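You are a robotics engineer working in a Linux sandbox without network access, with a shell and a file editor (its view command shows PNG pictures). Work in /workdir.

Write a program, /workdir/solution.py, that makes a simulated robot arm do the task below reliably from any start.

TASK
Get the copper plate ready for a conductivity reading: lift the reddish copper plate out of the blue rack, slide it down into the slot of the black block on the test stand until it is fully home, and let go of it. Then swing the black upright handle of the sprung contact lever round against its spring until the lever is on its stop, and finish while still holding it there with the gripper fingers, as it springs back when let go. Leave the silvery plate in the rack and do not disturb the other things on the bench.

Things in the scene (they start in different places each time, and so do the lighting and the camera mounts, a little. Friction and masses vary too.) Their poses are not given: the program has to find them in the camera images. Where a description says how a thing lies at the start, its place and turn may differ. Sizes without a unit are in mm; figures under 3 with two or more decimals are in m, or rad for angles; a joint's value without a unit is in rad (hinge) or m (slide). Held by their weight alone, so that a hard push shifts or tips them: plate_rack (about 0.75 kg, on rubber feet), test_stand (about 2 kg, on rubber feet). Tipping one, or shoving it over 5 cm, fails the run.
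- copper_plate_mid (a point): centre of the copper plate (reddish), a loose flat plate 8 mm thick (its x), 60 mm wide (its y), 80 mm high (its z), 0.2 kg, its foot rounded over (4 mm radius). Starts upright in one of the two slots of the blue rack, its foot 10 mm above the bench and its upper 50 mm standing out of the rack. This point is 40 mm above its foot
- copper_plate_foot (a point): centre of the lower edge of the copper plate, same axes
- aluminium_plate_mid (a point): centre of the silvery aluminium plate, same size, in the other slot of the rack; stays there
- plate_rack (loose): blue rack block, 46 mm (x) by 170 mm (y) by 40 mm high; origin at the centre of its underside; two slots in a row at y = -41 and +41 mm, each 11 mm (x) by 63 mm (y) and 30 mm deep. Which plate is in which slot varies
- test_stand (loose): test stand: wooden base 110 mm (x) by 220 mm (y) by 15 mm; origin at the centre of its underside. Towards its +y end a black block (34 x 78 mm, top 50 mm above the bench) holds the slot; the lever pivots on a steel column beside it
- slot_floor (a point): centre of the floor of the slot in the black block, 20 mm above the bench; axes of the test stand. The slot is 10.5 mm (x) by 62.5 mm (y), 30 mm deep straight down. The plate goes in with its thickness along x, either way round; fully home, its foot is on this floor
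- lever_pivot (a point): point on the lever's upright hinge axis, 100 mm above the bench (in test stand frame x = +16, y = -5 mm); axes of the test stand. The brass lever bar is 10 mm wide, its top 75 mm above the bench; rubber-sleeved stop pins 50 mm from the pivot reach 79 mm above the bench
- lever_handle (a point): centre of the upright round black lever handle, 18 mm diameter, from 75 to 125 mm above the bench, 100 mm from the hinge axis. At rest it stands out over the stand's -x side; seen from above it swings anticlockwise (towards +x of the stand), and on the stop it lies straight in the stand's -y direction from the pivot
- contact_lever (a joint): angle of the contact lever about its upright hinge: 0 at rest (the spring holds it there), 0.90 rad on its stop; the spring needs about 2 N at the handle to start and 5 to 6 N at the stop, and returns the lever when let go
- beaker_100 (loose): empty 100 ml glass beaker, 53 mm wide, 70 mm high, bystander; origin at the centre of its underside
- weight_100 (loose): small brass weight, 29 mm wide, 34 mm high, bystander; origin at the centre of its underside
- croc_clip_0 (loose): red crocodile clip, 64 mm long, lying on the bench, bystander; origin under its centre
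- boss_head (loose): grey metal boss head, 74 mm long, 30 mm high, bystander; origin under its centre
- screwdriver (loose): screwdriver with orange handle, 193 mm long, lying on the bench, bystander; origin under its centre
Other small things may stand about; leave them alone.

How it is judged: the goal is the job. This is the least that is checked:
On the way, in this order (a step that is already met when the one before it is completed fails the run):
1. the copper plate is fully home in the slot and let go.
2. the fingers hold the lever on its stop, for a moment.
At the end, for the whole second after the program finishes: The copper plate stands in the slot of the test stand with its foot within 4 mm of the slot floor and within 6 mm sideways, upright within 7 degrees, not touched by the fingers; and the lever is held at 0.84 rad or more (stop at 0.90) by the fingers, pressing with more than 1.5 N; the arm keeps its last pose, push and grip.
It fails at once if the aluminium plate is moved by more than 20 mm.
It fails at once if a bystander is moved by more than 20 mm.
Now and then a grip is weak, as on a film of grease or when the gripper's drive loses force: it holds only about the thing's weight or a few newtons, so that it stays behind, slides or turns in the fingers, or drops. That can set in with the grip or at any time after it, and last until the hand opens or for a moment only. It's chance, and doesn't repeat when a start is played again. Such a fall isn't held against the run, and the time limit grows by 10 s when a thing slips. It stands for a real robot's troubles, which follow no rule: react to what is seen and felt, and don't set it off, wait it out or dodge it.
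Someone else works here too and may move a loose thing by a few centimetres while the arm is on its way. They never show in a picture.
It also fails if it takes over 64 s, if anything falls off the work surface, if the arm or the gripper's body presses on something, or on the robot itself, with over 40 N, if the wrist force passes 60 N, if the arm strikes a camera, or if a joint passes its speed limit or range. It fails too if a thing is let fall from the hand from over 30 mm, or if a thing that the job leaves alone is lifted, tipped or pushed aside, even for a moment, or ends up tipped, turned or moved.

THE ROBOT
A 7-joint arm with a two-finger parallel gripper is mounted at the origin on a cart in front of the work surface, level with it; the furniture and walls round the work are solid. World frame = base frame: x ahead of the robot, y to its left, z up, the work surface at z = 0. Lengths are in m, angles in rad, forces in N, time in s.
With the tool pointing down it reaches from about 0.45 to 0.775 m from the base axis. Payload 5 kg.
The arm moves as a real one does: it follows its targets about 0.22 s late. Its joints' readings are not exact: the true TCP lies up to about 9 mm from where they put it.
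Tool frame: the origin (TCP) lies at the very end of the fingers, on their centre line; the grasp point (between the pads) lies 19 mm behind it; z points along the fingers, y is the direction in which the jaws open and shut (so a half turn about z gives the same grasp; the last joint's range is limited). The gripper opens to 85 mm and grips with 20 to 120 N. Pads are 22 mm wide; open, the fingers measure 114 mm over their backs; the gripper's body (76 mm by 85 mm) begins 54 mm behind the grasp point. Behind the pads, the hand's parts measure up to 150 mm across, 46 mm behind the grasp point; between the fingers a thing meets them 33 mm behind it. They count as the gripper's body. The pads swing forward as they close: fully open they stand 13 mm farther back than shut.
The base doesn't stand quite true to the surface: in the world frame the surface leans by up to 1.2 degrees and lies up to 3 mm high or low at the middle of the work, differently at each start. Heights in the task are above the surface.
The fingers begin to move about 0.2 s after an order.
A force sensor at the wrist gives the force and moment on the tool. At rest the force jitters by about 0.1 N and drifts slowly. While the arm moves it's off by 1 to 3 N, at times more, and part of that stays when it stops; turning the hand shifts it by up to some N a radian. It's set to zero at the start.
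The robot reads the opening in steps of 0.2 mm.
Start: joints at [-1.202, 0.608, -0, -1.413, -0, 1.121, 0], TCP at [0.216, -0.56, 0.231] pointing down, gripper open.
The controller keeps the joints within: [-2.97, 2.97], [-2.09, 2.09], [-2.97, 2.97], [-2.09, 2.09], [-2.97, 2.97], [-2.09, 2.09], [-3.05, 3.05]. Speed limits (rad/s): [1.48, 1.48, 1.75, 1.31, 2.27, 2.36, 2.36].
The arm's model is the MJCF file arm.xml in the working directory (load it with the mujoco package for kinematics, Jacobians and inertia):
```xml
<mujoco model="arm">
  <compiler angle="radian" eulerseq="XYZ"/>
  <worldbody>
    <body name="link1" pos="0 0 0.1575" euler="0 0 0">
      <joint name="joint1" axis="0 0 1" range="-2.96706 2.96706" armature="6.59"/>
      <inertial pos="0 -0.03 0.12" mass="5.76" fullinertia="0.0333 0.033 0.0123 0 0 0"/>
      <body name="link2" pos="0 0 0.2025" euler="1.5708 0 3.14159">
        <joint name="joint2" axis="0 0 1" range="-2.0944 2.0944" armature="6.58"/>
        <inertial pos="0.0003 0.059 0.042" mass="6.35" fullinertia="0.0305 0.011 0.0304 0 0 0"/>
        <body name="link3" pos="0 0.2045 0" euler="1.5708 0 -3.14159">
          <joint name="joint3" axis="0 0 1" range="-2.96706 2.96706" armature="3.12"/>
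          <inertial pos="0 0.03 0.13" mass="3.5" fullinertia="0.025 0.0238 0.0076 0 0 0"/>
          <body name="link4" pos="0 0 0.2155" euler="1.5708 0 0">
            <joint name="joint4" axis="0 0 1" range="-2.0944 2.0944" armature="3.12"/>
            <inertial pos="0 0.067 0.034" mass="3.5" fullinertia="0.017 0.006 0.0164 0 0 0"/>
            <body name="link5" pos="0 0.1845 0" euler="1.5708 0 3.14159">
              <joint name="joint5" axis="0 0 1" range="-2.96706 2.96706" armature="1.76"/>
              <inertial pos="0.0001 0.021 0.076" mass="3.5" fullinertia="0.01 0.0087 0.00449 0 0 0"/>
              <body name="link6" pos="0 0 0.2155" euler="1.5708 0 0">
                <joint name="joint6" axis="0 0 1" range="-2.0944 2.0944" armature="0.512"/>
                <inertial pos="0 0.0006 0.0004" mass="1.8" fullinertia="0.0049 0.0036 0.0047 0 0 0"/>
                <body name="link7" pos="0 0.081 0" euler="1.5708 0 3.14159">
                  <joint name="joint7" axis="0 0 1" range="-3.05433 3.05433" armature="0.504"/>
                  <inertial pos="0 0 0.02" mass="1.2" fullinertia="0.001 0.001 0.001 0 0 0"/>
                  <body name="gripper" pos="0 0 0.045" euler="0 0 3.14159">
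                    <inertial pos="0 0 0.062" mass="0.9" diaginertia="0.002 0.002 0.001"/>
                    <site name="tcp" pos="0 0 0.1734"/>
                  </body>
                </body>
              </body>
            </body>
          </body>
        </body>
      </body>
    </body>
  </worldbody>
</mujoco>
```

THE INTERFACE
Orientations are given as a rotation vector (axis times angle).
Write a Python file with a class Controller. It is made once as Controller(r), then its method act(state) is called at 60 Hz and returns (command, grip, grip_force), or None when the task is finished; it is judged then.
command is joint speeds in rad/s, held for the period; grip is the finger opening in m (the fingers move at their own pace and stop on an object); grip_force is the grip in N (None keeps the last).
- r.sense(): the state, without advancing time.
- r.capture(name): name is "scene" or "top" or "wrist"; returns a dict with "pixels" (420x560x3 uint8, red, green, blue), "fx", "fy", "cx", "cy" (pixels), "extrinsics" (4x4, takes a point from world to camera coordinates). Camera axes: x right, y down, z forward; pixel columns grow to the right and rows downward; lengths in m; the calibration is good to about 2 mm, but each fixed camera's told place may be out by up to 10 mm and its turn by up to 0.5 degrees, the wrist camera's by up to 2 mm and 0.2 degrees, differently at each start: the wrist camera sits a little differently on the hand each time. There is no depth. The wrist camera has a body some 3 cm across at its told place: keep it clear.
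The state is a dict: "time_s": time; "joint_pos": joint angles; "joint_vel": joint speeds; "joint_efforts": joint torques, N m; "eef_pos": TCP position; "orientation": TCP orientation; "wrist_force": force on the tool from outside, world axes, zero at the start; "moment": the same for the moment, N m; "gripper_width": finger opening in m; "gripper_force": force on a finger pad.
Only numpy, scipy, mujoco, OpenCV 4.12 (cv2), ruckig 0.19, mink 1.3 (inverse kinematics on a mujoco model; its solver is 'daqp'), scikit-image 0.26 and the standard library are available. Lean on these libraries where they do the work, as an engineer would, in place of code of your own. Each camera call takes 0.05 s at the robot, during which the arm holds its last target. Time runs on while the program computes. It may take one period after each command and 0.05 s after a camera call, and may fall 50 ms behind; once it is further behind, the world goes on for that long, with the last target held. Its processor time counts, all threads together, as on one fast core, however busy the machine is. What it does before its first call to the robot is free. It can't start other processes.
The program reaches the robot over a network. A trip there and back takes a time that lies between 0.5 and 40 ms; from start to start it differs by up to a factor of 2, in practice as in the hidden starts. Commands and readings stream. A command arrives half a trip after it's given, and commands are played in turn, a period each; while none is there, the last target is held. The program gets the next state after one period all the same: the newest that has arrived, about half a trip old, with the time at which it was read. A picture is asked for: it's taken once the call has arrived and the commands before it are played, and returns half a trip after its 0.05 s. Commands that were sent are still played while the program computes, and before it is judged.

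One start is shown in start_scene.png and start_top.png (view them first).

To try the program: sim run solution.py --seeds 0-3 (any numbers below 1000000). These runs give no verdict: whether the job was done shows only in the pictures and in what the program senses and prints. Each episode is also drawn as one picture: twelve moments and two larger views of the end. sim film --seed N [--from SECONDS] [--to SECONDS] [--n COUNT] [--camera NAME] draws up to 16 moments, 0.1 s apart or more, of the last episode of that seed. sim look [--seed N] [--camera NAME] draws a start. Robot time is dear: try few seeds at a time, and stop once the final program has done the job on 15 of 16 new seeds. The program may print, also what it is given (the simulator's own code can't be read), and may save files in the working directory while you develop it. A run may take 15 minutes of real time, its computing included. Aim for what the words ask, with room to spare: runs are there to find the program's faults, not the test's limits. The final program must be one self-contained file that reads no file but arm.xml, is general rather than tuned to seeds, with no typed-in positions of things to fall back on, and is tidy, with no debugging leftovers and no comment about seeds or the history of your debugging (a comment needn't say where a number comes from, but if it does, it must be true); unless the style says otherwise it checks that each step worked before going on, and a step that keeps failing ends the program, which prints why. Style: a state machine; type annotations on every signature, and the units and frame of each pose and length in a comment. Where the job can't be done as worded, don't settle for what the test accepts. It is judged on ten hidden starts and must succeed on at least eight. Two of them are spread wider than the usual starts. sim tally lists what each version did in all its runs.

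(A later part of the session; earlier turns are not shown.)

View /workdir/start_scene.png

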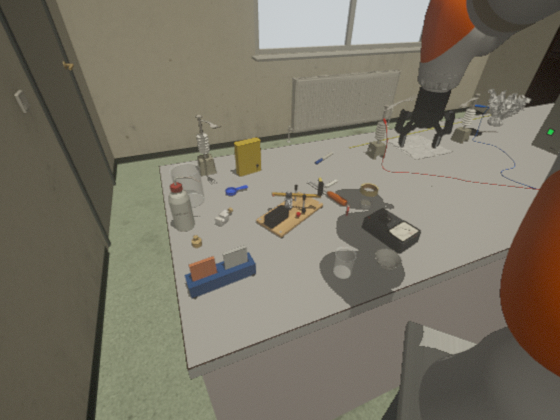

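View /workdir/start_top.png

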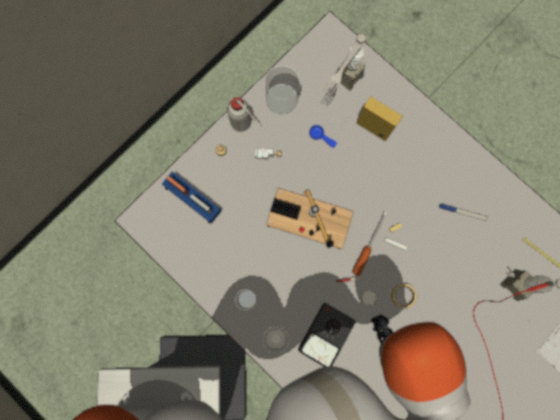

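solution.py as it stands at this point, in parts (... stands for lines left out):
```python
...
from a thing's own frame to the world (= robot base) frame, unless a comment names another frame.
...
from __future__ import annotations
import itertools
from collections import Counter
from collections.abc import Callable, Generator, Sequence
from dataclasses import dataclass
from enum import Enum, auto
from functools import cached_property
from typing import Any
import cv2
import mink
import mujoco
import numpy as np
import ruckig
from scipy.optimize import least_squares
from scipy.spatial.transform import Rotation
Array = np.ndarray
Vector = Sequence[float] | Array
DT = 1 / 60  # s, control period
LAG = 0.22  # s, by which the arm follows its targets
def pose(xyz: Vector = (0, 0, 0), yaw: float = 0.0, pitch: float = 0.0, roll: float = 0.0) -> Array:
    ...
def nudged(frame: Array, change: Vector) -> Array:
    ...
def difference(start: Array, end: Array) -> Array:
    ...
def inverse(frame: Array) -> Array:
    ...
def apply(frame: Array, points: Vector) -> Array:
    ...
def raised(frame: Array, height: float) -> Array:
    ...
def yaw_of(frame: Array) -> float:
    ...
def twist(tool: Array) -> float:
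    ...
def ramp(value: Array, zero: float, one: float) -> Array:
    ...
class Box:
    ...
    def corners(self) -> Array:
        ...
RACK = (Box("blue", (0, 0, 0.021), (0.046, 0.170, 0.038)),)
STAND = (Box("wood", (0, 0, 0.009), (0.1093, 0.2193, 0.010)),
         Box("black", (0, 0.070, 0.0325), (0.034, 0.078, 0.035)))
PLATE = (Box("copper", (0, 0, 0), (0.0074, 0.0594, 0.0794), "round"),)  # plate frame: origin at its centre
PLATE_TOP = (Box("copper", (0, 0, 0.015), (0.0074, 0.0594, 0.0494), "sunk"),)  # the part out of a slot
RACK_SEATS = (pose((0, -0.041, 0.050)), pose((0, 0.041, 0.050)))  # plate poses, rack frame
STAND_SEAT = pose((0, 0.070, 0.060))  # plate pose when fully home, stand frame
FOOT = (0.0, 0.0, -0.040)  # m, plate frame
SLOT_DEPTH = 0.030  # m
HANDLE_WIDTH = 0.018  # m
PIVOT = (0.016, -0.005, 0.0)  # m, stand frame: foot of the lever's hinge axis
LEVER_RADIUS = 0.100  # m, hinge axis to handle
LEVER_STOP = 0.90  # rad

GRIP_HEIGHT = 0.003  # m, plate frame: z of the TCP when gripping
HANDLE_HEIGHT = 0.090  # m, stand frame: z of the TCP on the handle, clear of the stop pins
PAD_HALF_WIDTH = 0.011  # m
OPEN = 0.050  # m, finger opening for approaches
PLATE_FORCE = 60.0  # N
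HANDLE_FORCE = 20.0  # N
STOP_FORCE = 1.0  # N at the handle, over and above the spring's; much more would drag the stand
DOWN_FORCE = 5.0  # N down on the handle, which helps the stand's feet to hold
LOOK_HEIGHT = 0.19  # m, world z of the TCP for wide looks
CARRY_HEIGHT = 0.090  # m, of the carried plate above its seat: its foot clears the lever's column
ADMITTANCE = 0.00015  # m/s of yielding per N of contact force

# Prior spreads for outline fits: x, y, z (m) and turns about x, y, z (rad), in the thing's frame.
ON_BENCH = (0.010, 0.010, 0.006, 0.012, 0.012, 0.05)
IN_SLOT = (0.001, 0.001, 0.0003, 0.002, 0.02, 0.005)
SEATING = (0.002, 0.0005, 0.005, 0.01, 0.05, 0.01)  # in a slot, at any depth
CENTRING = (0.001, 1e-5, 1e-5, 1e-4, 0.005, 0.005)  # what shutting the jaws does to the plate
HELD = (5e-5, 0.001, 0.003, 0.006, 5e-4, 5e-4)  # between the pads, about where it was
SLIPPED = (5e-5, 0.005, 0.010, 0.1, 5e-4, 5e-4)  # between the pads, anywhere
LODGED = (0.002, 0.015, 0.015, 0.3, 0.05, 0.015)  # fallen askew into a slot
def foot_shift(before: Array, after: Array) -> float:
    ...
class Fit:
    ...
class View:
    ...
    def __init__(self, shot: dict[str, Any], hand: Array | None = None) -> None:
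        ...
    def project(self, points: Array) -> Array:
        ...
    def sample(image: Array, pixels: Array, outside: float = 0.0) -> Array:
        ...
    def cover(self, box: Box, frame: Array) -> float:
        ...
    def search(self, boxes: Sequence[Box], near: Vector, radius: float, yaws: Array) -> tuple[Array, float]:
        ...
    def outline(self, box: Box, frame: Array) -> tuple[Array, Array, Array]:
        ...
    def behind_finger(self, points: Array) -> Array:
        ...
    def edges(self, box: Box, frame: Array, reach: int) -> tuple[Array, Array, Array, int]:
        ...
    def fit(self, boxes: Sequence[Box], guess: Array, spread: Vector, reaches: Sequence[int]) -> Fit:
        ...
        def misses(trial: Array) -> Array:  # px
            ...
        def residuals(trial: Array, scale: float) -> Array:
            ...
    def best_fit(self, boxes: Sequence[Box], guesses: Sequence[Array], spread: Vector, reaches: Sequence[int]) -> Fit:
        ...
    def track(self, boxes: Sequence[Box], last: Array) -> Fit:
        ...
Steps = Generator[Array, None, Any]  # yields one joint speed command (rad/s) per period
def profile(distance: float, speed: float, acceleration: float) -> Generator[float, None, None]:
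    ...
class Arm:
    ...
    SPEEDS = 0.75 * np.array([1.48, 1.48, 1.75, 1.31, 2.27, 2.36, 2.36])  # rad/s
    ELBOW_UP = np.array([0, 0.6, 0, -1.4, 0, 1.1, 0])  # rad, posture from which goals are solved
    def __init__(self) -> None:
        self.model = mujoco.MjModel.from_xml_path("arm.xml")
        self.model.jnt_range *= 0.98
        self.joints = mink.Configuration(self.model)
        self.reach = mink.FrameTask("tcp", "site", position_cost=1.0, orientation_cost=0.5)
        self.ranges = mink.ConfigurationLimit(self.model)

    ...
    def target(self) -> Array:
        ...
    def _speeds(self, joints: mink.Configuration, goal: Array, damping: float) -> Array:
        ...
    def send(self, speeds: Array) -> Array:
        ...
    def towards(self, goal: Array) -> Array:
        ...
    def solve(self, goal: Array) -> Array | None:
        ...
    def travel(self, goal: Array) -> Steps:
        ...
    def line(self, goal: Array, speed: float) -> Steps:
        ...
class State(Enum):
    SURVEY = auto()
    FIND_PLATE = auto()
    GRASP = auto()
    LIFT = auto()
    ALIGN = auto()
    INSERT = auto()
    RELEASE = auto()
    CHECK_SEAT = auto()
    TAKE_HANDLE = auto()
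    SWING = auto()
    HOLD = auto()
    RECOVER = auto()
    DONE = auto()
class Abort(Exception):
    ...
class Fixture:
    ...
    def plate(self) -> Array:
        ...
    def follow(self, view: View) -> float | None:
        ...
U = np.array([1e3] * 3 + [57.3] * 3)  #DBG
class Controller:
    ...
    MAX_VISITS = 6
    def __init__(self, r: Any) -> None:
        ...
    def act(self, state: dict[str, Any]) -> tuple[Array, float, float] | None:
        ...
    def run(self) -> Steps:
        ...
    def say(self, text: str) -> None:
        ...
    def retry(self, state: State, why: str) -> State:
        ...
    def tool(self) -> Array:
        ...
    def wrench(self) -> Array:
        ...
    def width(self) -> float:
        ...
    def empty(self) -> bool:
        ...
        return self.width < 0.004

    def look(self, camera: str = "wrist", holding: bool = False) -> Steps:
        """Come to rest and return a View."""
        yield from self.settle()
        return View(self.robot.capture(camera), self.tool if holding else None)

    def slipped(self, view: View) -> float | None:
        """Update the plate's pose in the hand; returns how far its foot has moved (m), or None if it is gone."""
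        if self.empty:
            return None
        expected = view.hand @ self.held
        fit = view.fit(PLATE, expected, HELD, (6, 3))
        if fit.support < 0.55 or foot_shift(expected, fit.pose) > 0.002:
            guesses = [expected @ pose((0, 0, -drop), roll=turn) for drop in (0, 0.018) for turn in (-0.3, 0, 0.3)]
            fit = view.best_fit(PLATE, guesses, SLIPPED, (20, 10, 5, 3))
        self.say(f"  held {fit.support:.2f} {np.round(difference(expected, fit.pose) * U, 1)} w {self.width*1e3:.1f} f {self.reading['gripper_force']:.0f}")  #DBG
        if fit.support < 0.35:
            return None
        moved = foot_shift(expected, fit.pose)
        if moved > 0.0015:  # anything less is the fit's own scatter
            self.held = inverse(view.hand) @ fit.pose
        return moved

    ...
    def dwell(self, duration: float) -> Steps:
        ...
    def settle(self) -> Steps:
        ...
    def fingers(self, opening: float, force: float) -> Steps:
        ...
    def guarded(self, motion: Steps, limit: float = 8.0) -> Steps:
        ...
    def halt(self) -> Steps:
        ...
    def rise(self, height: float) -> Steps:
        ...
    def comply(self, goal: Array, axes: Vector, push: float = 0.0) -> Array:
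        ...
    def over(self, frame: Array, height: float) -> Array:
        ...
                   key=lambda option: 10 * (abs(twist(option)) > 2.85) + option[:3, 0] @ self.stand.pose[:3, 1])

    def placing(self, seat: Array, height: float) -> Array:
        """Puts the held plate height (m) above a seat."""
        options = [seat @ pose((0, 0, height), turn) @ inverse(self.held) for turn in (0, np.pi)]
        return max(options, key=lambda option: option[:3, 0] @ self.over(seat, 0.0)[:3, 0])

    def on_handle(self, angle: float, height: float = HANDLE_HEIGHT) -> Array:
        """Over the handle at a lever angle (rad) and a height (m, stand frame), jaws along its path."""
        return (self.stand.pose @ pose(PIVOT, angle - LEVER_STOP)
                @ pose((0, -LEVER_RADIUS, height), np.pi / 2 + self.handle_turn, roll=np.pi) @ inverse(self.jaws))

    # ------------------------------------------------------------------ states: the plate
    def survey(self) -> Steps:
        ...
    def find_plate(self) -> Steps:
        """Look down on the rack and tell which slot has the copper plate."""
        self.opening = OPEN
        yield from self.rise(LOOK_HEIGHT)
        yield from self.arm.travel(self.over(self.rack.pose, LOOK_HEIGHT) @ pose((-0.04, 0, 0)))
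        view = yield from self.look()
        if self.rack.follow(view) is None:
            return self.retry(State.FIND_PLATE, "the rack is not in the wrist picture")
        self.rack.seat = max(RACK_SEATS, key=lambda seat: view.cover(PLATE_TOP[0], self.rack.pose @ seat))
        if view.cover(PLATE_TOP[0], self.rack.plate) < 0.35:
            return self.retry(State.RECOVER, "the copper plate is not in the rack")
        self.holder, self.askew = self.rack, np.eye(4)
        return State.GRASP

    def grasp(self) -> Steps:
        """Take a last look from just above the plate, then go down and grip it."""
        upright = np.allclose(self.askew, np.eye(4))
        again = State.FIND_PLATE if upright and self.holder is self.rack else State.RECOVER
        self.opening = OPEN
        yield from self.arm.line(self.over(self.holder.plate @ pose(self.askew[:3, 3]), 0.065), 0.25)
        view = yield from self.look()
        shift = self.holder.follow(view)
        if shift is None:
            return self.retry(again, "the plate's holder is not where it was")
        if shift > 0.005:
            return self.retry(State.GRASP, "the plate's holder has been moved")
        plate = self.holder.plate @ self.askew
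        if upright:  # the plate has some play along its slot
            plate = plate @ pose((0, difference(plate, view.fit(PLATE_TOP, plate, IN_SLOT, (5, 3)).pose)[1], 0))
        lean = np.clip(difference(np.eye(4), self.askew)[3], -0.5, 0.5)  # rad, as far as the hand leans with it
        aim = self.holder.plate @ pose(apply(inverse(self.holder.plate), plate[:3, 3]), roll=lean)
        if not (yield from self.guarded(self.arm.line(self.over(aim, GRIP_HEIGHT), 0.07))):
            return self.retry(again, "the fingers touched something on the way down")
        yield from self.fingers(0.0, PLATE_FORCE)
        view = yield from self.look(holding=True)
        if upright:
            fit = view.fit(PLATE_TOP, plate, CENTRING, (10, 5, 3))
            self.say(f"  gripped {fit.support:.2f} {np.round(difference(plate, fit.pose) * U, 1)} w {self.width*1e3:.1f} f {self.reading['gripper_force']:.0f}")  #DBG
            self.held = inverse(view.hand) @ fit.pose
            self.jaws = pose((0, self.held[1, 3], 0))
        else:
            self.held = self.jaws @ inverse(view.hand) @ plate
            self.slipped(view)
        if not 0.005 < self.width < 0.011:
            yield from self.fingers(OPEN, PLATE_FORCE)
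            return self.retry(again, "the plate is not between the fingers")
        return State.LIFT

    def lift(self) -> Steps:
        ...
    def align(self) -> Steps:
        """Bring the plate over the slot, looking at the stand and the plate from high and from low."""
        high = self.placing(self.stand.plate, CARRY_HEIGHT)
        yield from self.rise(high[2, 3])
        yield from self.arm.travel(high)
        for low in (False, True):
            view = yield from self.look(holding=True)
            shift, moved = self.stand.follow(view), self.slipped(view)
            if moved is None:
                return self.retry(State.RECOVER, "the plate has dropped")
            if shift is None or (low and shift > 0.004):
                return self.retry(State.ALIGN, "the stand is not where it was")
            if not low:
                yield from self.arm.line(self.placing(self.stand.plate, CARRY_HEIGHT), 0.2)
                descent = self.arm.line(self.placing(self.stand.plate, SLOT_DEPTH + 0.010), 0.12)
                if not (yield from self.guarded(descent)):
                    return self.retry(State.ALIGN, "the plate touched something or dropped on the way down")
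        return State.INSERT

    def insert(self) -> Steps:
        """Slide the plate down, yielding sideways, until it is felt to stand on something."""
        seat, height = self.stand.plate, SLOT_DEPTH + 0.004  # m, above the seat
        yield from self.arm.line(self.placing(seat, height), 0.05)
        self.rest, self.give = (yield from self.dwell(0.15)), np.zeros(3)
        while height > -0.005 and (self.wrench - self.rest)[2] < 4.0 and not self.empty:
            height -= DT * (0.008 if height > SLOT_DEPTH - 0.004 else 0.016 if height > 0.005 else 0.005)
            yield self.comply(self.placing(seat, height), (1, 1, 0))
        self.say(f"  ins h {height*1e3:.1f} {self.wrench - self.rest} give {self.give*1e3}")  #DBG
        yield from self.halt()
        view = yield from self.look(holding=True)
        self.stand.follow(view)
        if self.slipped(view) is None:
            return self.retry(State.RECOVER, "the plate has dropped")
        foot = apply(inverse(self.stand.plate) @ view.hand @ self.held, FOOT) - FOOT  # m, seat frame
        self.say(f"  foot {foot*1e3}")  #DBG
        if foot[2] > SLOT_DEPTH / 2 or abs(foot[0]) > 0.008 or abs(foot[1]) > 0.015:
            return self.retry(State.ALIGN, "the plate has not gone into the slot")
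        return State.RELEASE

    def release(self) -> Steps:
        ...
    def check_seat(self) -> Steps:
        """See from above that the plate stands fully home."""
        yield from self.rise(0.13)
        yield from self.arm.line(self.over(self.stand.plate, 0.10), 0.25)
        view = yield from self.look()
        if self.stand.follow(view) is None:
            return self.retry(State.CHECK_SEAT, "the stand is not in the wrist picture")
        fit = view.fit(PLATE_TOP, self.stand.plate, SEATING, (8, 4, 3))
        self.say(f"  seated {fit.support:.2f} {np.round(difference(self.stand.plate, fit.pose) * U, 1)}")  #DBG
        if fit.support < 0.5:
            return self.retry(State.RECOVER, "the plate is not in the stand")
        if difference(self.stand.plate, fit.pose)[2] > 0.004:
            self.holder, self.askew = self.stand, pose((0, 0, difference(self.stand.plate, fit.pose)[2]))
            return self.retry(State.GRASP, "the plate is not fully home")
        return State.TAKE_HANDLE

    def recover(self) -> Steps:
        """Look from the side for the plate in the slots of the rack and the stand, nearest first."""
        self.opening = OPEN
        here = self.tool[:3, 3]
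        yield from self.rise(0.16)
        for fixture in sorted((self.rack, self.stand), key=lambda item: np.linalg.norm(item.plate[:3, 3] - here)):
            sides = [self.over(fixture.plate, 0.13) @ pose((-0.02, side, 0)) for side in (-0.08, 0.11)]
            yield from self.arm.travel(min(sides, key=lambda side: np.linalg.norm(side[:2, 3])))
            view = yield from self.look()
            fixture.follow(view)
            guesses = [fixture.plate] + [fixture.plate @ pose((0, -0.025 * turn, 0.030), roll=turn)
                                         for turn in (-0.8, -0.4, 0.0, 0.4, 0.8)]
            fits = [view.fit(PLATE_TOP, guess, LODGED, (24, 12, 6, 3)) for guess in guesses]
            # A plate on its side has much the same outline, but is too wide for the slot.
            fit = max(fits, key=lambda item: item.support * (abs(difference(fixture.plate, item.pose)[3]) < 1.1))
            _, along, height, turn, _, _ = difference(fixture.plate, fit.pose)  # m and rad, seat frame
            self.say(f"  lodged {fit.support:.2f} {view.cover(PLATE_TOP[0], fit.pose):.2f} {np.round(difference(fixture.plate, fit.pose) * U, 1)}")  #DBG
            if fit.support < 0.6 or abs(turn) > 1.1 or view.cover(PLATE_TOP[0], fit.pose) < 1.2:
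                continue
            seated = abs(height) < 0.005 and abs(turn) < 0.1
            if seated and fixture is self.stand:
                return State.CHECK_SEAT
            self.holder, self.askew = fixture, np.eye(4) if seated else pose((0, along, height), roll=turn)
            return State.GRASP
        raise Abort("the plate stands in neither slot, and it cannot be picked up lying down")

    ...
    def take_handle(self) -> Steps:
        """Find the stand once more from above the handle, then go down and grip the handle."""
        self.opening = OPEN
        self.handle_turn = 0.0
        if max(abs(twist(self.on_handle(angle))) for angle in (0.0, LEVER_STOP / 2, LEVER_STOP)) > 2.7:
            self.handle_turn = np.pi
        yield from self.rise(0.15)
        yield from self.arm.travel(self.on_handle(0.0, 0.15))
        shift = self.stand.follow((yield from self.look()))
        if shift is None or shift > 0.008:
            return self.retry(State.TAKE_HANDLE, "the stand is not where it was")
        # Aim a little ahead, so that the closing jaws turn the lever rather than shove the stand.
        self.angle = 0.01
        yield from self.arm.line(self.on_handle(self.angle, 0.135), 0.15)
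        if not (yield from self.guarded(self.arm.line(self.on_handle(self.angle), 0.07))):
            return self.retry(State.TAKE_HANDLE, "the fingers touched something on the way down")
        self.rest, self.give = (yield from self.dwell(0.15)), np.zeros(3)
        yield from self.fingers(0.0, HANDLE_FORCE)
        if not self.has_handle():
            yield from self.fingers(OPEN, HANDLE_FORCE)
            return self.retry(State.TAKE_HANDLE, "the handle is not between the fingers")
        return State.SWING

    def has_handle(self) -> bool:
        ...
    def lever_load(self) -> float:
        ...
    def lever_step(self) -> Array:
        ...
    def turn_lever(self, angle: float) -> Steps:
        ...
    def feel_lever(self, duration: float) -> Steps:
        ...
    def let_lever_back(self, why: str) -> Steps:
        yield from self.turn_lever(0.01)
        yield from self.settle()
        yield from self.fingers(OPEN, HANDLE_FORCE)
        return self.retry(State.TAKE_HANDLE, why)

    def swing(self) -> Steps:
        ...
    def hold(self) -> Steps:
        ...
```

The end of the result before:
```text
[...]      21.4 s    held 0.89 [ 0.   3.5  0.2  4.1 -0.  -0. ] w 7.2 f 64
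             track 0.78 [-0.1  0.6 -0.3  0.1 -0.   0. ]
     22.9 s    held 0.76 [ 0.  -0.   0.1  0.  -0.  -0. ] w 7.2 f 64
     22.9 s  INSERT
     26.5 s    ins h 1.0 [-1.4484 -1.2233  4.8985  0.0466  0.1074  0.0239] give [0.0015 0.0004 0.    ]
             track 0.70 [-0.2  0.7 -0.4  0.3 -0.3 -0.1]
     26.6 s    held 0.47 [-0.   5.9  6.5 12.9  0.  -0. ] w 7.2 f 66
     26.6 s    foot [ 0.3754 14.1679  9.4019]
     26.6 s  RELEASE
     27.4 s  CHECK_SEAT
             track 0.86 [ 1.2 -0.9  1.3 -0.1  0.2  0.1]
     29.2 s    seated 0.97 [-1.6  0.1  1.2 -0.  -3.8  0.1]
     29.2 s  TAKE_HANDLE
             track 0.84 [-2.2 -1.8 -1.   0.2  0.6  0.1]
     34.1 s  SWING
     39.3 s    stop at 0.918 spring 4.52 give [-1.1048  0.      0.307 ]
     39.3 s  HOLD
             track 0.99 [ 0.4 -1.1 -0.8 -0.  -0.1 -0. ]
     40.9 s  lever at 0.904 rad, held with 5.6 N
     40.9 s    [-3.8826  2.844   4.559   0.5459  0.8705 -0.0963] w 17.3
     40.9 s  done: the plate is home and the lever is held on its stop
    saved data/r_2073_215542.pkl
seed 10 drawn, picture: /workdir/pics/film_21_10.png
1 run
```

```bash
cd /workdir; python - <<'E'
s=open('solution.py').read()
def between(a,b,new):
    global s
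    i=s.index(a); j=s.index(b,i) if b else len(s); s=s[:i]+new+s[j:]
def rep(a,b):
    global s
    assert s.count(a)==1,(a,s.count(a)); s=s.replace(a,b)
between("    def over(","    def on_handle(",'''    def over(self, frame: Array, height: float, anew: bool = False) -> Array:
        """Pointing down, height (m) up a frame's z axis, with the jaws along its x axis.

        The hand stays the way round it is. Chosen anew, it goes the way round that puts the
        camera over the stand's middle, unless the last joint can't turn that far.
        """
        goal = frame @ pose((0, 0, height), np.pi / 2, roll=np.pi)
        wish = -self.stand.pose[:3, 1] if anew else self.arm.target[:3, 0]
        return max((goal, goal @ pose(yaw=np.pi)),
                   key=lambda option: option[:3, 0] @ wish - 10 * (anew and abs(twist(option)) > MAX_TWIST))

    def placing(self, height: float, anew: bool = False) -> Array:
        """Puts the held plate height (m) above its seat in the stand."""
        seat = self.stand.plate
        options = [seat @ pose((0, 0, height), turn) @ inverse(self.held) for turn in (0, np.pi)]
        wish = self.over(seat, height, anew)[:3, 0]
        return max(options, key=lambda option: option[:3, 0] @ wish)

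''')
rep("high = self.placing(self.stand.plate, CARRY_HEIGHT)","high = self.placing(CARRY_HEIGHT, anew=True)")
s=s.replace("self.placing(self.stand.plate, ","self.placing(").replace("self.placing(seat, ","self.placing(")
rep("seat, height = self.stand.plate, SLOT_DEPTH + 0.004","height = SLOT_DEPTH + 0.004")
rep("self.over(self.rack.pose, LOOK_HEIGHT) @ pose((-0.04, 0, 0))","self.over(self.rack.pose, LOOK_HEIGHT, anew=True) @ pose((-0.035, 0, 0))")
rep("        yield from self.arm.line(self.over(self.holder.plate @ pose(self.askew[:3, 3]), 0.065), 0.25)\n",
"""        above = self.over(self.holder.plate @ pose(self.askew[:3, 3]), 0.065, anew=True)
        yield from self.rise(above[2, 3])
        yield from self.arm.travel(above)
""")
rep('''            sides = [self.over(fixture.plate, 0.13) @ pose((-0.02, side, 0)) for side in (-0.08, 0.11)]
            yield from self.arm.travel(min(sides, key=lambda side: np.linalg.norm(side[:2, 3])))
''','''            # The robot's side is preferred, as the tall things stand at the back of the bench.
            sides = [self.over(fixture.plate, 0.13, anew=True) @ pose((-0.02, y, 0)) for y in (-0.08, 0.11)]
            yield from self.arm.travel(
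                min(sides, key=lambda side: (self.arm.solve(side) is None, np.linalg.norm(side[:2, 3]))))
''')
rep("LEVER_STOP)) > 2.7:","LEVER_STOP)) > MAX_TWIST:")
rep("LOOK_HEIGHT = 0.19","MAX_TWIST = 2.75  # rad, of the last joint, in planning\nLOOK_HEIGHT = 0.19")
rep("jnt_range *= 0.98","jnt_range *= 0.99")
rep("def slipped(self, view: View) ->","def slipped(self, view: View, shape: Sequence[Box] = PLATE) ->")
rep("view.fit(PLATE, expected, HELD","view.fit(shape, expected, HELD")
rep("view.best_fit(PLATE, guesses, SLIPPED","view.best_fit(shape, guesses, SLIPPED")
rep("        if self.slipped(view) is None:\n","        if self.slipped(view, PLATE_TOP) is None:\n")
rep("            self.slipped(view)\n","            self.slipped(view, PLATE_TOP)\n")
rep('''            self.held = inverse(view.hand) @ fit.pose
        return moved''','''            self.held = inverse(view.hand) @ fit.pose
            self.say(f"the plate's foot has shifted {1000 * moved:.0f} mm in the hand")
        return moved''')
rep('''        yield from self.turn_lever(0.01)
        yield from self.settle()
        yield from self.fingers(OPEN, HANDLE_FORCE)
''','''        """Ease the lever back to rest, if it is still between the fingers, and start on it again."""
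        if self.empty:
            yield from self.halt()
            yield from self.rise(HANDLE_CLEARANCE)
        else:
            yield from self.turn_lever(GRIP_ANGLE)
            yield from self.settle()
        yield from self.fingers(OPEN, HANDLE_FORCE)
''')
rep('''        # Aim a little ahead, so that the closing jaws turn the lever rather than shove the stand.
        self.angle = 0.01
''','''        self.angle = GRIP_ANGLE
''')
rep("        yield from self.rise(0.15)\n        yield from self.arm.travel(self.on_handle(0.0, 0.15))","        yield from self.rise(HANDLE_CLEARANCE)\n        yield from self.arm.travel(self.on_handle(0.0, HANDLE_CLEARANCE))")
rep("PAD_HALF_WIDTH = 0.011","HANDLE_CLEARANCE = 0.150  # m above the bench: z of the TCP that clears the handle's top\nGRIP_ANGLE = 0.01  # rad; a little ahead, so that the closing jaws turn the lever and not the stand\nPAD_HALF_WIDTH = 0.011")
rep('''        return State.TAKE_HANDLE

    def recover''','''        self.say(f"the plate is home, {1000 * height:+.1f} mm in height as seen")
        return State.TAKE_HANDLE

    def recover''')
rep('''        if difference(self.stand.plate, fit.pose)[2] > 0.004:
            self.holder, self.askew = self.stand, pose((0, 0, difference(self.stand.plate, fit.pose)[2]))
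''','''        height = difference(self.stand.plate, fit.pose)[2]  # m, above the seat
        if height > 0.004:
            self.holder, self.askew = self.stand, pose((0, 0, height))
''')
open('dev/debug_version.py','w').write(s)
s=''.join(l for l in s.splitlines(True) if '#DBG' not in l)
open('solution.py','w').write(s)
E
cat solution.py | sed -n '75,150p;325,800p'
```

```text

def ramp(value: Array, zero: float, one: float) -> Array:
    return np.clip((value - zero) / (one - zero), 0, 1)


# ---------------------------------------------------------------------------- the things

@dataclass(frozen=True)
class Box:
    """A box of one colour; centre and size in m, in the frame of the thing it belongs to."""
    paint: str
    centre: tuple[float, float, float]
    size: tuple[float, float, float]
    foot: str = "square"  # or "round", or "sunk" in a slot, where the lower edges are no outline

    @cached_property
    def corners(self) -> Array:
        """Points (m) whose convex hull is the shape."""
        half = np.array(self.size) / 2
        corners = np.array(list(itertools.product((-1, 1), repeat=3))) * half
        if self.foot == "round":
            ball = half[0] * np.array([(np.cos(a) * np.cos(b), np.sin(a) * np.cos(b), -np.sin(b))
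                                       for a in np.radians(range(0, 360, 20)) for b in np.radians(range(0, 91, 15))])
            ends = [ball + (0, side * (half[1] - half[0]), half[0] - half[2]) for side in (-1, 1)]
            corners = np.vstack([corners[corners[:, 2] > 0], *ends])
        return corners + self.centre


# The base and the plate are modelled a little small, as their edges are rounded off.
RACK = (Box("blue", (0, 0, 0.021), (0.046, 0.170, 0.038)),)
STAND = (Box("wood", (0, 0, 0.009), (0.1093, 0.2193, 0.010)),
         Box("black", (0, 0.070, 0.0325), (0.034, 0.078, 0.035)))
PLATE = (Box("copper", (0, 0, 0), (0.0074, 0.0594, 0.0794), "round"),)  # plate frame: origin at its centre
PLATE_TOP = (Box("copper", (0, 0, 0.015), (0.0074, 0.0594, 0.0494), "sunk"),)  # the part out of a slot

RACK_SEATS = (pose((0, -0.041, 0.050)), pose((0, 0.041, 0.050)))  # plate poses, rack frame
STAND_SEAT = pose((0, 0.070, 0.060))  # plate pose when fully home, stand frame
FOOT = (0.0, 0.0, -0.040)  # m, plate frame
SLOT_DEPTH = 0.030  # m
HANDLE_WIDTH = 0.018  # m
PIVOT = (0.016, -0.005, 0.0)  # m, stand frame: foot of the lever's hinge axis
LEVER_RADIUS = 0.100  # m, hinge axis to handle
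LEVER_STOP = 0.90  # rad

GRIP_HEIGHT = 0.003  # m, plate frame: z of the TCP when gripping
HANDLE_HEIGHT = 0.090  # m, stand frame: z of the TCP on the handle, clear of the stop pins
HANDLE_CLEARANCE = 0.150  # m above the bench: z of the TCP that clears the handle's top
GRIP_ANGLE = 0.01  # rad; a little ahead, so that the closing jaws turn the lever and not the stand
PAD_HALF_WIDTH = 0.011  # m
OPEN = 0.050  # m, finger opening for approaches
PLATE_FORCE = 60.0  # N
HANDLE_FORCE = 20.0  # N
STOP_FORCE = 1.0  # N at the handle, over and above the spring's; much more would drag the stand
DOWN_FORCE = 5.0  # N down on the handle, which helps the stand's feet to hold
MAX_TWIST = 2.75  # rad, of the last joint, in planning
LOOK_HEIGHT = 0.19  # m, world z of the TCP for wide looks
CARRY_HEIGHT = 0.090  # m, of the carried plate above its seat: its foot clears the lever's column
ADMITTANCE = 0.00015  # m/s of yielding per N of contact force

# Prior spreads for outline fits: x, y, z (m) and turns about x, y, z (rad), in the thing's frame.
ON_BENCH = (0.010, 0.010, 0.006, 0.012, 0.012, 0.05)
IN_SLOT = (0.001, 0.001, 0.0003, 0.002, 0.02, 0.005)
SEATING = (0.002, 0.0005, 0.005, 0.01, 0.05, 0.01)  # in a slot, at any depth
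CENTRING = (0.001, 1e-5, 1e-5, 1e-4, 0.005, 0.005)  # what shutting the jaws does to the plate
HELD = (5e-5, 0.001, 0.003, 0.006, 5e-4, 5e-4)  # between the pads, about where it was
SLIPPED = (5e-5, 0.005, 0.010, 0.1, 5e-4, 5e-4)  # between the pads, anywhere
LODGED = (0.002, 0.015, 0.015, 0.3, 0.05, 0.015)  # fallen askew into a slot


def foot_shift(before: Array, after: Array) -> float:
    """How far (m) the plate's foot moves between two poses."""
    return float(np.linalg.norm(apply(after, FOOT) - apply(before, FOOT)))


# ---------------------------------------------------------------------------- vision

        self.joints = mink.Configuration(self.model)
        self.reach = mink.FrameTask("tcp", "site", position_cost=1.0, orientation_cost=0.5)
        self.ranges = mink.ConfigurationLimit(self.model)

    @property
    def target(self) -> Array:
        """The commanded TCP pose."""
        return self.joints.get_transform_frame_to_world("tcp", "site").as_matrix()

    def _speeds(self, joints: mink.Configuration, goal: Array, damping: float) -> Array:
        self.reach.set_target(mink.SE3.from_matrix(goal))
        return mink.solve_ik(joints, [self.reach], DT, "daqp", damping, limits=[self.ranges])

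    def send(self, speeds: Array) -> Array:
        speeds = speeds / max(1.0, np.max(abs(speeds) / self.SPEEDS))
        self.joints.integrate_inplace(speeds, DT)
        return speeds

    def towards(self, goal: Array) -> Array:
        return self.send(self._speeds(self.joints, goal, 1e-6))

    def solve(self, goal: Array) -> Array | None:
        """Joint angles for a TCP pose, or None if it is out of reach."""
        seed = self.ELBOW_UP.copy()
        wrist = apply(goal, (0, 0, -0.3))
        seed[0] = np.arctan2(wrist[1], wrist[0])
        seed[6] = np.clip(twist(goal), -2.9, 2.9)
        joints = mink.Configuration(self.model, seed)
        for _ in range(40):
            joints.integrate_inplace(self._speeds(joints, goal, 1e-3), DT)
            if np.linalg.norm(self.reach.compute_error(joints)) < 1e-4:
                return joints.q
        return None

    def travel(self, goal: Array) -> Steps:
        """Move to a TCP pose in joint space."""
        start, end = self.joints.q, self.solve(goal)
        if end is None:
            raise Abort("a pose is out of the arm's reach")
        for share in profile(float(np.max(abs(end - start) / self.SPEEDS)), 0.95, 2.5):
            yield self.send((start + share * (end - start) - self.joints.q) / DT)

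    def line(self, goal: Array, speed: float) -> Steps:
        """Move the TCP along a straight line at up to speed (m/s)."""
        start = self.target
        change = difference(start, goal)
        distance = max(np.linalg.norm(change[:3]), 0.15 * np.linalg.norm(change[3:]))
        for share in profile(distance, speed, 0.7):
            yield self.towards(nudged(start, share * change))


# ---------------------------------------------------------------------------- the job

class State(Enum):
    SURVEY = auto()
    FIND_PLATE = auto()
    GRASP = auto()
    LIFT = auto()
    ALIGN = auto()
    INSERT = auto()
    RELEASE = auto()
    CHECK_SEAT = auto()
    TAKE_HANDLE = auto()
    SWING = auto()
    HOLD = auto()
    RECOVER = auto()
    DONE = auto()


class Abort(Exception):
    """The job cannot go on; the message says why."""


@dataclass
class Fixture:
    """The rack or the stand: what it looks like, and where it was last seen."""
    boxes: Sequence[Box]
    pose: Array  # world frame
    seat: Array  # pose of the copper plate when it stands in this fixture, fixture frame

    @property
    def plate(self) -> Array:
        """Pose of the seated plate."""
        return self.pose @ self.seat

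    def follow(self, view: View) -> float | None:
        """Update the pose; returns how far the seat has shifted (m), or None if it isn't seen."""
        fit = view.track(self.boxes, self.pose)
        if fit.support < 0.4:
            return None
        before, self.pose = self.plate, fit.pose
        return float(np.linalg.norm(difference(before, self.plate)[:3]))


class Controller:
    """State machine: each state is a generator of arm commands that returns the next state."""

    MAX_VISITS = 6

    def __init__(self, r: Any) -> None:
        self.robot = r
        self.arm = Arm()
        self.reading: dict[str, Any] = {}
        self.opening, self.grip_force = OPEN, PLATE_FORCE  # m, N
        self.rack = Fixture(RACK, np.eye(4), RACK_SEATS[0])
        self.stand = Fixture(STAND, np.eye(4), STAND_SEAT)
        self.holder = self.rack  # the fixture the plate is taken from
        self.askew = np.eye(4)  # pose of the plate in the frame of the holder's seat
        self.held = np.eye(4)  # pose of the plate in the tool frame
        self.jaws = np.eye(4)  # where the wrist camera sees the jaws' middle, tool frame
        self.handle_turn = 0.0  # rad, 0 or pi: which way round the hand takes the lever's handle
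        self.angle = 0.0  # rad, commanded lever angle
        self.give = np.zeros(3)  # m, tool frame: how far the hand has yielded to contact forces
        self.rest = np.zeros(6)  # the wrench reading without contact
        self.spring = 0.0  # N at the handle, the lever's spring just short of the stop
        self.trouble = ""
        self.program = self.run()

    def act(self, state: dict[str, Any]) -> tuple[Array, float, float] | None:
        self.reading = state
        speeds = next(self.program, None)
        return None if speeds is None else (speeds, self.opening, self.grip_force)

    def run(self) -> Steps:
        self.arm.joints.update(self.reading["joint_pos"])
        state, visits = State.SURVEY, Counter()
        try:
            while state is not State.DONE:
                visits[state] += 1
                if visits[state] > self.MAX_VISITS:
                    raise Abort(f"it keeps failing ({self.trouble})")
                self.say(state.name)
                state = yield from getattr(self, state.name.lower())()
            self.say("done: the plate is home and the lever is held on its stop")
        except Abort as reason:
            self.say(f"gave up in {state.name}: {reason}")

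    def say(self, text: str) -> None:
        print(f"{self.reading['time_s']:5.1f} s  {text}")

    def retry(self, state: State, why: str) -> State:
        self.trouble = why
        self.say(why)
        return state

    # ------------------------------------------------------------------ sensing

    @property
    def tool(self) -> Array:
        """The measured TCP pose."""
        return nudged(pose(self.reading["eef_pos"]), np.r_[0, 0, 0, self.reading["orientation"]])

    @property
    def wrench(self) -> Array:
        """Force (N) and moment (N m) on the tool, world axes."""
        return np.r_[self.reading["wrist_force"], self.reading["moment"]]

    @property
    def width(self) -> float:
        """The finger opening (m)."""
        return self.reading["gripper_width"]

    @property
    def empty(self) -> bool:
        """Whether the fingers have shut on nothing."""
        return self.width < 0.004

    def look(self, camera: str = "wrist", holding: bool = False) -> Steps:
        """Come to rest and return a View."""
        yield from self.settle()
        return View(self.robot.capture(camera), self.tool if holding else None)

    def slipped(self, view: View, shape: Sequence[Box] = PLATE) -> float | None:
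        """Update the plate's pose in the hand; returns how far its foot has moved (m), or None if it is gone."""
        if self.empty:
            return None
        expected = view.hand @ self.held
        fit = view.fit(shape, expected, HELD, (6, 3))
        if fit.support < 0.55 or foot_shift(expected, fit.pose) > 0.002:
            guesses = [expected @ pose((0, 0, -drop), roll=turn) for drop in (0, 0.018) for turn in (-0.3, 0, 0.3)]
            fit = view.best_fit(shape, guesses, SLIPPED, (20, 10, 5, 3))
        if fit.support < 0.35:
            return None
        moved = foot_shift(expected, fit.pose)
        if moved > 0.0015:  # anything less is the fit's own scatter
            self.held = inverse(view.hand) @ fit.pose
            self.say(f"the plate's foot has shifted {1000 * moved:.0f} mm in the hand")
        return moved

    # ------------------------------------------------------------------ moving

    def dwell(self, duration: float) -> Steps:
        """Stand still for a duration (s); returns the mean wrench."""
        wrenches = []
        for _ in range(round(duration / DT)):
            yield np.zeros(7)
            wrenches.append(self.wrench)
        return np.mean(wrenches, 0)

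    def settle(self) -> Steps:
        """Wait until the arm has caught up with its target."""
        for _ in range(round(0.8 / DT)):
            if np.max(abs(self.arm.joints.q - self.reading["joint_pos"])) < 0.0015:
                break
            yield np.zeros(7)

    def fingers(self, opening: float, force: float) -> Steps:
        """Order an opening (m) and a grip (N), and wait for the fingers to stop."""
        self.opening, self.grip_force = opening, force
        yield from self.dwell(0.3)
        for _ in range(20):
            before = self.width
            yield from self.dwell(0.1)
            if abs(self.width - before) < 0.0003:
                break

    def guarded(self, motion: Steps, limit: float = 8.0) -> Steps:
        """Play a motion; stop and return False if the force changes by over limit (N) or the plate drops."""
        rest, was_empty = self.wrench, self.empty
        for speeds in itertools.chain(motion, self.settle()):
            yield speeds
            if np.linalg.norm((self.wrench - rest)[:3]) > limit or (self.empty and not was_empty):
                yield from self.halt()
                return False
        return True

    def halt(self) -> Steps:
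        """Take the target back to where the arm is, so that it stops pushing on."""
        here = self.tool
        for _ in range(4):
            yield self.arm.towards(here)

    def rise(self, height: float) -> Steps:
        """Go straight up until the TCP is at least at height (m, world z)."""
        yield from self.arm.line(raised(self.arm.target, max(0.0, height - self.arm.target[2, 3])), 0.25)

    def comply(self, goal: Array, axes: Vector, push: float = 0.0) -> Array:
        """One step towards a TCP pose, yielding along the chosen tool axes but for a push (N) along z."""
        force = (self.wrench - self.rest)[:3] @ goal[:3, :3] + (0, 0, push)
        self.give += (force - np.clip(force, -0.7, 0.7)) * axes * ADMITTANCE * DT
        self.give = np.clip(self.give, -0.006, 0.006)
        return self.arm.towards(goal @ pose(self.give))

    # ------------------------------------------------------------------ TCP poses, world frame

    def over(self, frame: Array, height: float, anew: bool = False) -> Array:
        """Pointing down, height (m) up a frame's z axis, with the jaws along its x axis.

        The hand stays the way round it is. Chosen anew, it goes the way round that puts the
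        camera over the stand's middle, unless the last joint can't turn that far.
        """
        goal = frame @ pose((0, 0, height), np.pi / 2, roll=np.pi)
        wish = -self.stand.pose[:3, 1] if anew else self.arm.target[:3, 0]
        return max((goal, goal @ pose(yaw=np.pi)),
                   key=lambda option: option[:3, 0] @ wish - 10 * (anew and abs(twist(option)) > MAX_TWIST))

    def placing(self, height: float, anew: bool = False) -> Array:
        """Puts the held plate height (m) above its seat in the stand."""
        seat = self.stand.plate
        options = [seat @ pose((0, 0, height), turn) @ inverse(self.held) for turn in (0, np.pi)]
        wish = self.over(seat, height, anew)[:3, 0]
        return max(options, key=lambda option: option[:3, 0] @ wish)

    def on_handle(self, angle: float, height: float = HANDLE_HEIGHT) -> Array:
        """Over the handle at a lever angle (rad) and a height (m, stand frame), jaws along its path."""
        return (self.stand.pose @ pose(PIVOT, angle - LEVER_STOP)
                @ pose((0, -LEVER_RADIUS, height), np.pi / 2 + self.handle_turn, roll=np.pi) @ inverse(self.jaws))

    # ------------------------------------------------------------------ states: the plate

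    def survey(self) -> Steps:
        """Find the rack and the stand roughly, from above."""
        view = yield from self.look("top")
        axis = view.to_camera[2, :3]
        middle = view.eye - axis * view.eye[2] / axis[2]  # m, world: where the camera's axis meets the bench
        for fixture in (self.rack, self.stand):
            fixture.pose, score = view.search(fixture.boxes, middle, 0.45, np.radians(np.arange(0, 360, 6)))
            if score < 0.3:
                return self.retry(State.SURVEY, "the rack or the stand is not in the top picture")
        return State.FIND_PLATE

    def find_plate(self) -> Steps:
        """Look down on the rack and tell which slot has the copper plate."""
        self.opening = OPEN
        yield from self.rise(LOOK_HEIGHT)
        yield from self.arm.travel(self.over(self.rack.pose, LOOK_HEIGHT, anew=True) @ pose((-0.035, 0, 0)))
        view = yield from self.look()
        if self.rack.follow(view) is None:
            return self.retry(State.FIND_PLATE, "the rack is not in the wrist picture")
        self.rack.seat = max(RACK_SEATS, key=lambda seat: view.cover(PLATE_TOP[0], self.rack.pose @ seat))
        if view.cover(PLATE_TOP[0], self.rack.plate) < 0.35:
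            return self.retry(State.RECOVER, "the copper plate is not in the rack")
        self.holder, self.askew = self.rack, np.eye(4)
        return State.GRASP

    def grasp(self) -> Steps:
        """Take a last look from just above the plate, then go down and grip it."""
        upright = np.allclose(self.askew, np.eye(4))
        again = State.FIND_PLATE if upright and self.holder is self.rack else State.RECOVER
        self.opening = OPEN
        above = self.over(self.holder.plate @ pose(self.askew[:3, 3]), 0.065, anew=True)
        yield from self.rise(above[2, 3])
        yield from self.arm.travel(above)
        view = yield from self.look()
        shift = self.holder.follow(view)
        if shift is None:
            return self.retry(again, "the plate's holder is not where it was")
        if shift > 0.005:
            return self.retry(State.GRASP, "the plate's holder has been moved")
        plate = self.holder.plate @ self.askew
        if upright:  # the plate has some play along its slot
            plate = plate @ pose((0, difference(plate, view.fit(PLATE_TOP, plate, IN_SLOT, (5, 3)).pose)[1], 0))
        lean = np.clip(difference(np.eye(4), self.askew)[3], -0.5, 0.5)  # rad, as far as the hand leans with it
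        aim = self.holder.plate @ pose(apply(inverse(self.holder.plate), plate[:3, 3]), roll=lean)
        if not (yield from self.guarded(self.arm.line(self.over(aim, GRIP_HEIGHT), 0.07))):
            return self.retry(again, "the fingers touched something on the way down")
        yield from self.fingers(0.0, PLATE_FORCE)
        view = yield from self.look(holding=True)
        if upright:
            fit = view.fit(PLATE_TOP, plate, CENTRING, (10, 5, 3))
            self.held = inverse(view.hand) @ fit.pose
            self.jaws = pose((0, self.held[1, 3], 0))
        else:
            self.held = self.jaws @ inverse(view.hand) @ plate
            self.slipped(view, PLATE_TOP)
        if not 0.005 < self.width < 0.011:
            yield from self.fingers(OPEN, PLATE_FORCE)
            return self.retry(again, "the plate is not between the fingers")
        return State.LIFT

    def lift(self) -> Steps:
        """Draw the plate half out, see that it comes along, then lift it clear."""
        start, up = self.arm.target, self.holder.pose[:3, 2]
        yield from self.arm.line(pose(up * SLOT_DEPTH / 2) @ start, 0.08)
        moved = self.slipped((yield from self.look(holding=True)))
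        if moved is None or moved > 0.004 or self.reading["gripper_force"] < PLATE_FORCE / 3:
            hanging = 0.0 if moved is None else SLOT_DEPTH / 2 - moved  # m, foot above where it stood
            if hanging > 0.003:
                yield from self.guarded(self.arm.line(pose(-up * (hanging - 0.002)) @ self.arm.target, 0.02), 4.0)
            yield from self.fingers(OPEN, PLATE_FORCE)
            return self.retry(State.RECOVER, "the grip on the plate is weak")
        yield from self.arm.line(pose(up * (SLOT_DEPTH + 0.015)) @ start, 0.25)
        return State.ALIGN

    def align(self) -> Steps:
        """Bring the plate over the slot, looking at the stand and the plate from high and from low."""
        high = self.placing(CARRY_HEIGHT, anew=True)
        yield from self.rise(high[2, 3])
        yield from self.arm.travel(high)
        for low in (False, True):
            view = yield from self.look(holding=True)
            shift, moved = self.stand.follow(view), self.slipped(view)
            if moved is None:
                return self.retry(State.RECOVER, "the plate has dropped")
            if shift is None or (low and shift > 0.004):
                return self.retry(State.ALIGN, "the stand is not where it was")
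            if not low:
                yield from self.arm.line(self.placing(CARRY_HEIGHT), 0.2)
                descent = self.arm.line(self.placing(SLOT_DEPTH + 0.010), 0.12)
                if not (yield from self.guarded(descent)):
                    return self.retry(State.ALIGN, "the plate touched something or dropped on the way down")
        return State.INSERT

    def insert(self) -> Steps:
        """Slide the plate down, yielding sideways, until it is felt to stand on something."""
        height = SLOT_DEPTH + 0.004  # m, above the seat
        yield from self.arm.line(self.placing(height), 0.05)
        self.rest, self.give = (yield from self.dwell(0.15)), np.zeros(3)
        while height > -0.005 and (self.wrench - self.rest)[2] < 4.0 and not self.empty:
            height -= DT * (0.008 if height > SLOT_DEPTH - 0.004 else 0.016 if height > 0.005 else 0.005)
            yield self.comply(self.placing(height), (1, 1, 0))
        yield from self.halt()
        view = yield from self.look(holding=True)
        self.stand.follow(view)
        if self.slipped(view, PLATE_TOP) is None:
            return self.retry(State.RECOVER, "the plate has dropped")
        foot = apply(inverse(self.stand.plate) @ view.hand @ self.held, FOOT) - FOOT  # m, seat frame
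        if foot[2] > SLOT_DEPTH / 2 or abs(foot[0]) > 0.008 or abs(foot[1]) > 0.015:
            return self.retry(State.ALIGN, "the plate has not gone into the slot")
        return State.RELEASE

    def release(self) -> Steps:
        yield from self.fingers(OPEN, PLATE_FORCE)
        if self.width < OPEN - 0.005:
            return self.retry(State.RELEASE, "the fingers did not open")
        return State.CHECK_SEAT

    def check_seat(self) -> Steps:
        """See from above that the plate stands fully home."""
        yield from self.rise(0.13)
        yield from self.arm.line(self.over(self.stand.plate, 0.10), 0.25)
        view = yield from self.look()
        if self.stand.follow(view) is None:
            return self.retry(State.CHECK_SEAT, "the stand is not in the wrist picture")
        fit = view.fit(PLATE_TOP, self.stand.plate, SEATING, (8, 4, 3))
        if fit.support < 0.5:
            return self.retry(State.RECOVER, "the plate is not in the stand")
        height = difference(self.stand.plate, fit.pose)[2]  # m, above the seat
        if height > 0.004:
            self.holder, self.askew = self.stand, pose((0, 0, height))
            return self.retry(State.GRASP, "the plate is not fully home")
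        self.say(f"the plate is home, {1000 * height:+.1f} mm in height as seen")
        return State.TAKE_HANDLE

    def recover(self) -> Steps:
        """Look from the side for the plate in the slots of the rack and the stand, nearest first."""
        self.opening = OPEN
        here = self.tool[:3, 3]
        yield from self.rise(0.16)
        for fixture in sorted((self.rack, self.stand), key=lambda item: np.linalg.norm(item.plate[:3, 3] - here)):
            # The robot's side is preferred, as the tall things stand at the back of the bench.
            sides = [self.over(fixture.plate, 0.13, anew=True) @ pose((-0.02, y, 0)) for y in (-0.08, 0.11)]
            yield from self.arm.travel(
                min(sides, key=lambda side: (self.arm.solve(side) is None, np.linalg.norm(side[:2, 3]))))
            view = yield from self.look()
            fixture.follow(view)
            guesses = [fixture.plate] + [fixture.plate @ pose((0, -0.025 * turn, 0.030), roll=turn)
                                         for turn in (-0.8, -0.4, 0.0, 0.4, 0.8)]
            fits = [view.fit(PLATE_TOP, guess, LODGED, (24, 12, 6, 3)) for guess in guesses]
            # A plate on its side has much the same outline, but is too wide for the slot.
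            fit = max(fits, key=lambda item: item.support * (abs(difference(fixture.plate, item.pose)[3]) < 1.1))
            _, along, height, turn, _, _ = difference(fixture.plate, fit.pose)  # m and rad, seat frame
            if fit.support < 0.6 or abs(turn) > 1.1 or view.cover(PLATE_TOP[0], fit.pose) < 1.2:
                continue
            seated = abs(height) < 0.005 and abs(turn) < 0.1
            if seated and fixture is self.stand:
                return State.CHECK_SEAT
            self.holder, self.askew = fixture, np.eye(4) if seated else pose((0, along, height), roll=turn)
            return State.GRASP
        raise Abort("the plate stands in neither slot, and it cannot be picked up lying down")

    # ------------------------------------------------------------------ states: the lever

    def take_handle(self) -> Steps:
        """Find the stand once more from above the handle, then go down and grip the handle."""
        self.opening = OPEN
        self.handle_turn = 0.0
        if max(abs(twist(self.on_handle(angle))) for angle in (0.0, LEVER_STOP / 2, LEVER_STOP)) > MAX_TWIST:
            self.handle_turn = np.pi
        yield from self.rise(HANDLE_CLEARANCE)
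        yield from self.arm.travel(self.on_handle(0.0, HANDLE_CLEARANCE))
        shift = self.stand.follow((yield from self.look()))
        if shift is None or shift > 0.008:
            return self.retry(State.TAKE_HANDLE, "the stand is not where it was")
        self.angle = GRIP_ANGLE
        yield from self.arm.line(self.on_handle(self.angle, 0.135), 0.15)
        if not (yield from self.guarded(self.arm.line(self.on_handle(self.angle), 0.07))):
            return self.retry(State.TAKE_HANDLE, "the fingers touched something on the way down")
        self.rest, self.give = (yield from self.dwell(0.15)), np.zeros(3)
        yield from self.fingers(0.0, HANDLE_FORCE)
        if not self.has_handle():
            yield from self.fingers(OPEN, HANDLE_FORCE)
            return self.retry(State.TAKE_HANDLE, "the handle is not between the fingers")
        return State.SWING

    def has_handle(self) -> bool:
        return abs(self.width - HANDLE_WIDTH) < 0.004

    def lever_load(self) -> float:
        """What the hand feels of the lever's resistance, as a force (N) at the handle."""
        load = self.wrench - self.rest
        radius = self.tool[:3, 3] - apply(self.stand.pose, PIVOT)
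        return float(-(np.cross(radius, load[:3]) + load[3:])[2] / LEVER_RADIUS)

    def lever_step(self) -> Array:
        """One step towards the commanded lever angle, yielding along the lever and along its hinge."""
        return self.comply(self.on_handle(self.angle), (1, 0, 1), DOWN_FORCE)

    def turn_lever(self, angle: float) -> Steps:
        """Swing to a lever angle (rad); returns False if the lever is blocked or the handle is lost."""
        start = self.angle
        for share in profile(abs(angle - start), 0.4, 1.0):
            self.angle = start + share * (angle - start)
            yield self.lever_step()
            if angle > start and (self.lever_load() > 12.0 or not self.has_handle()):
                return False
```

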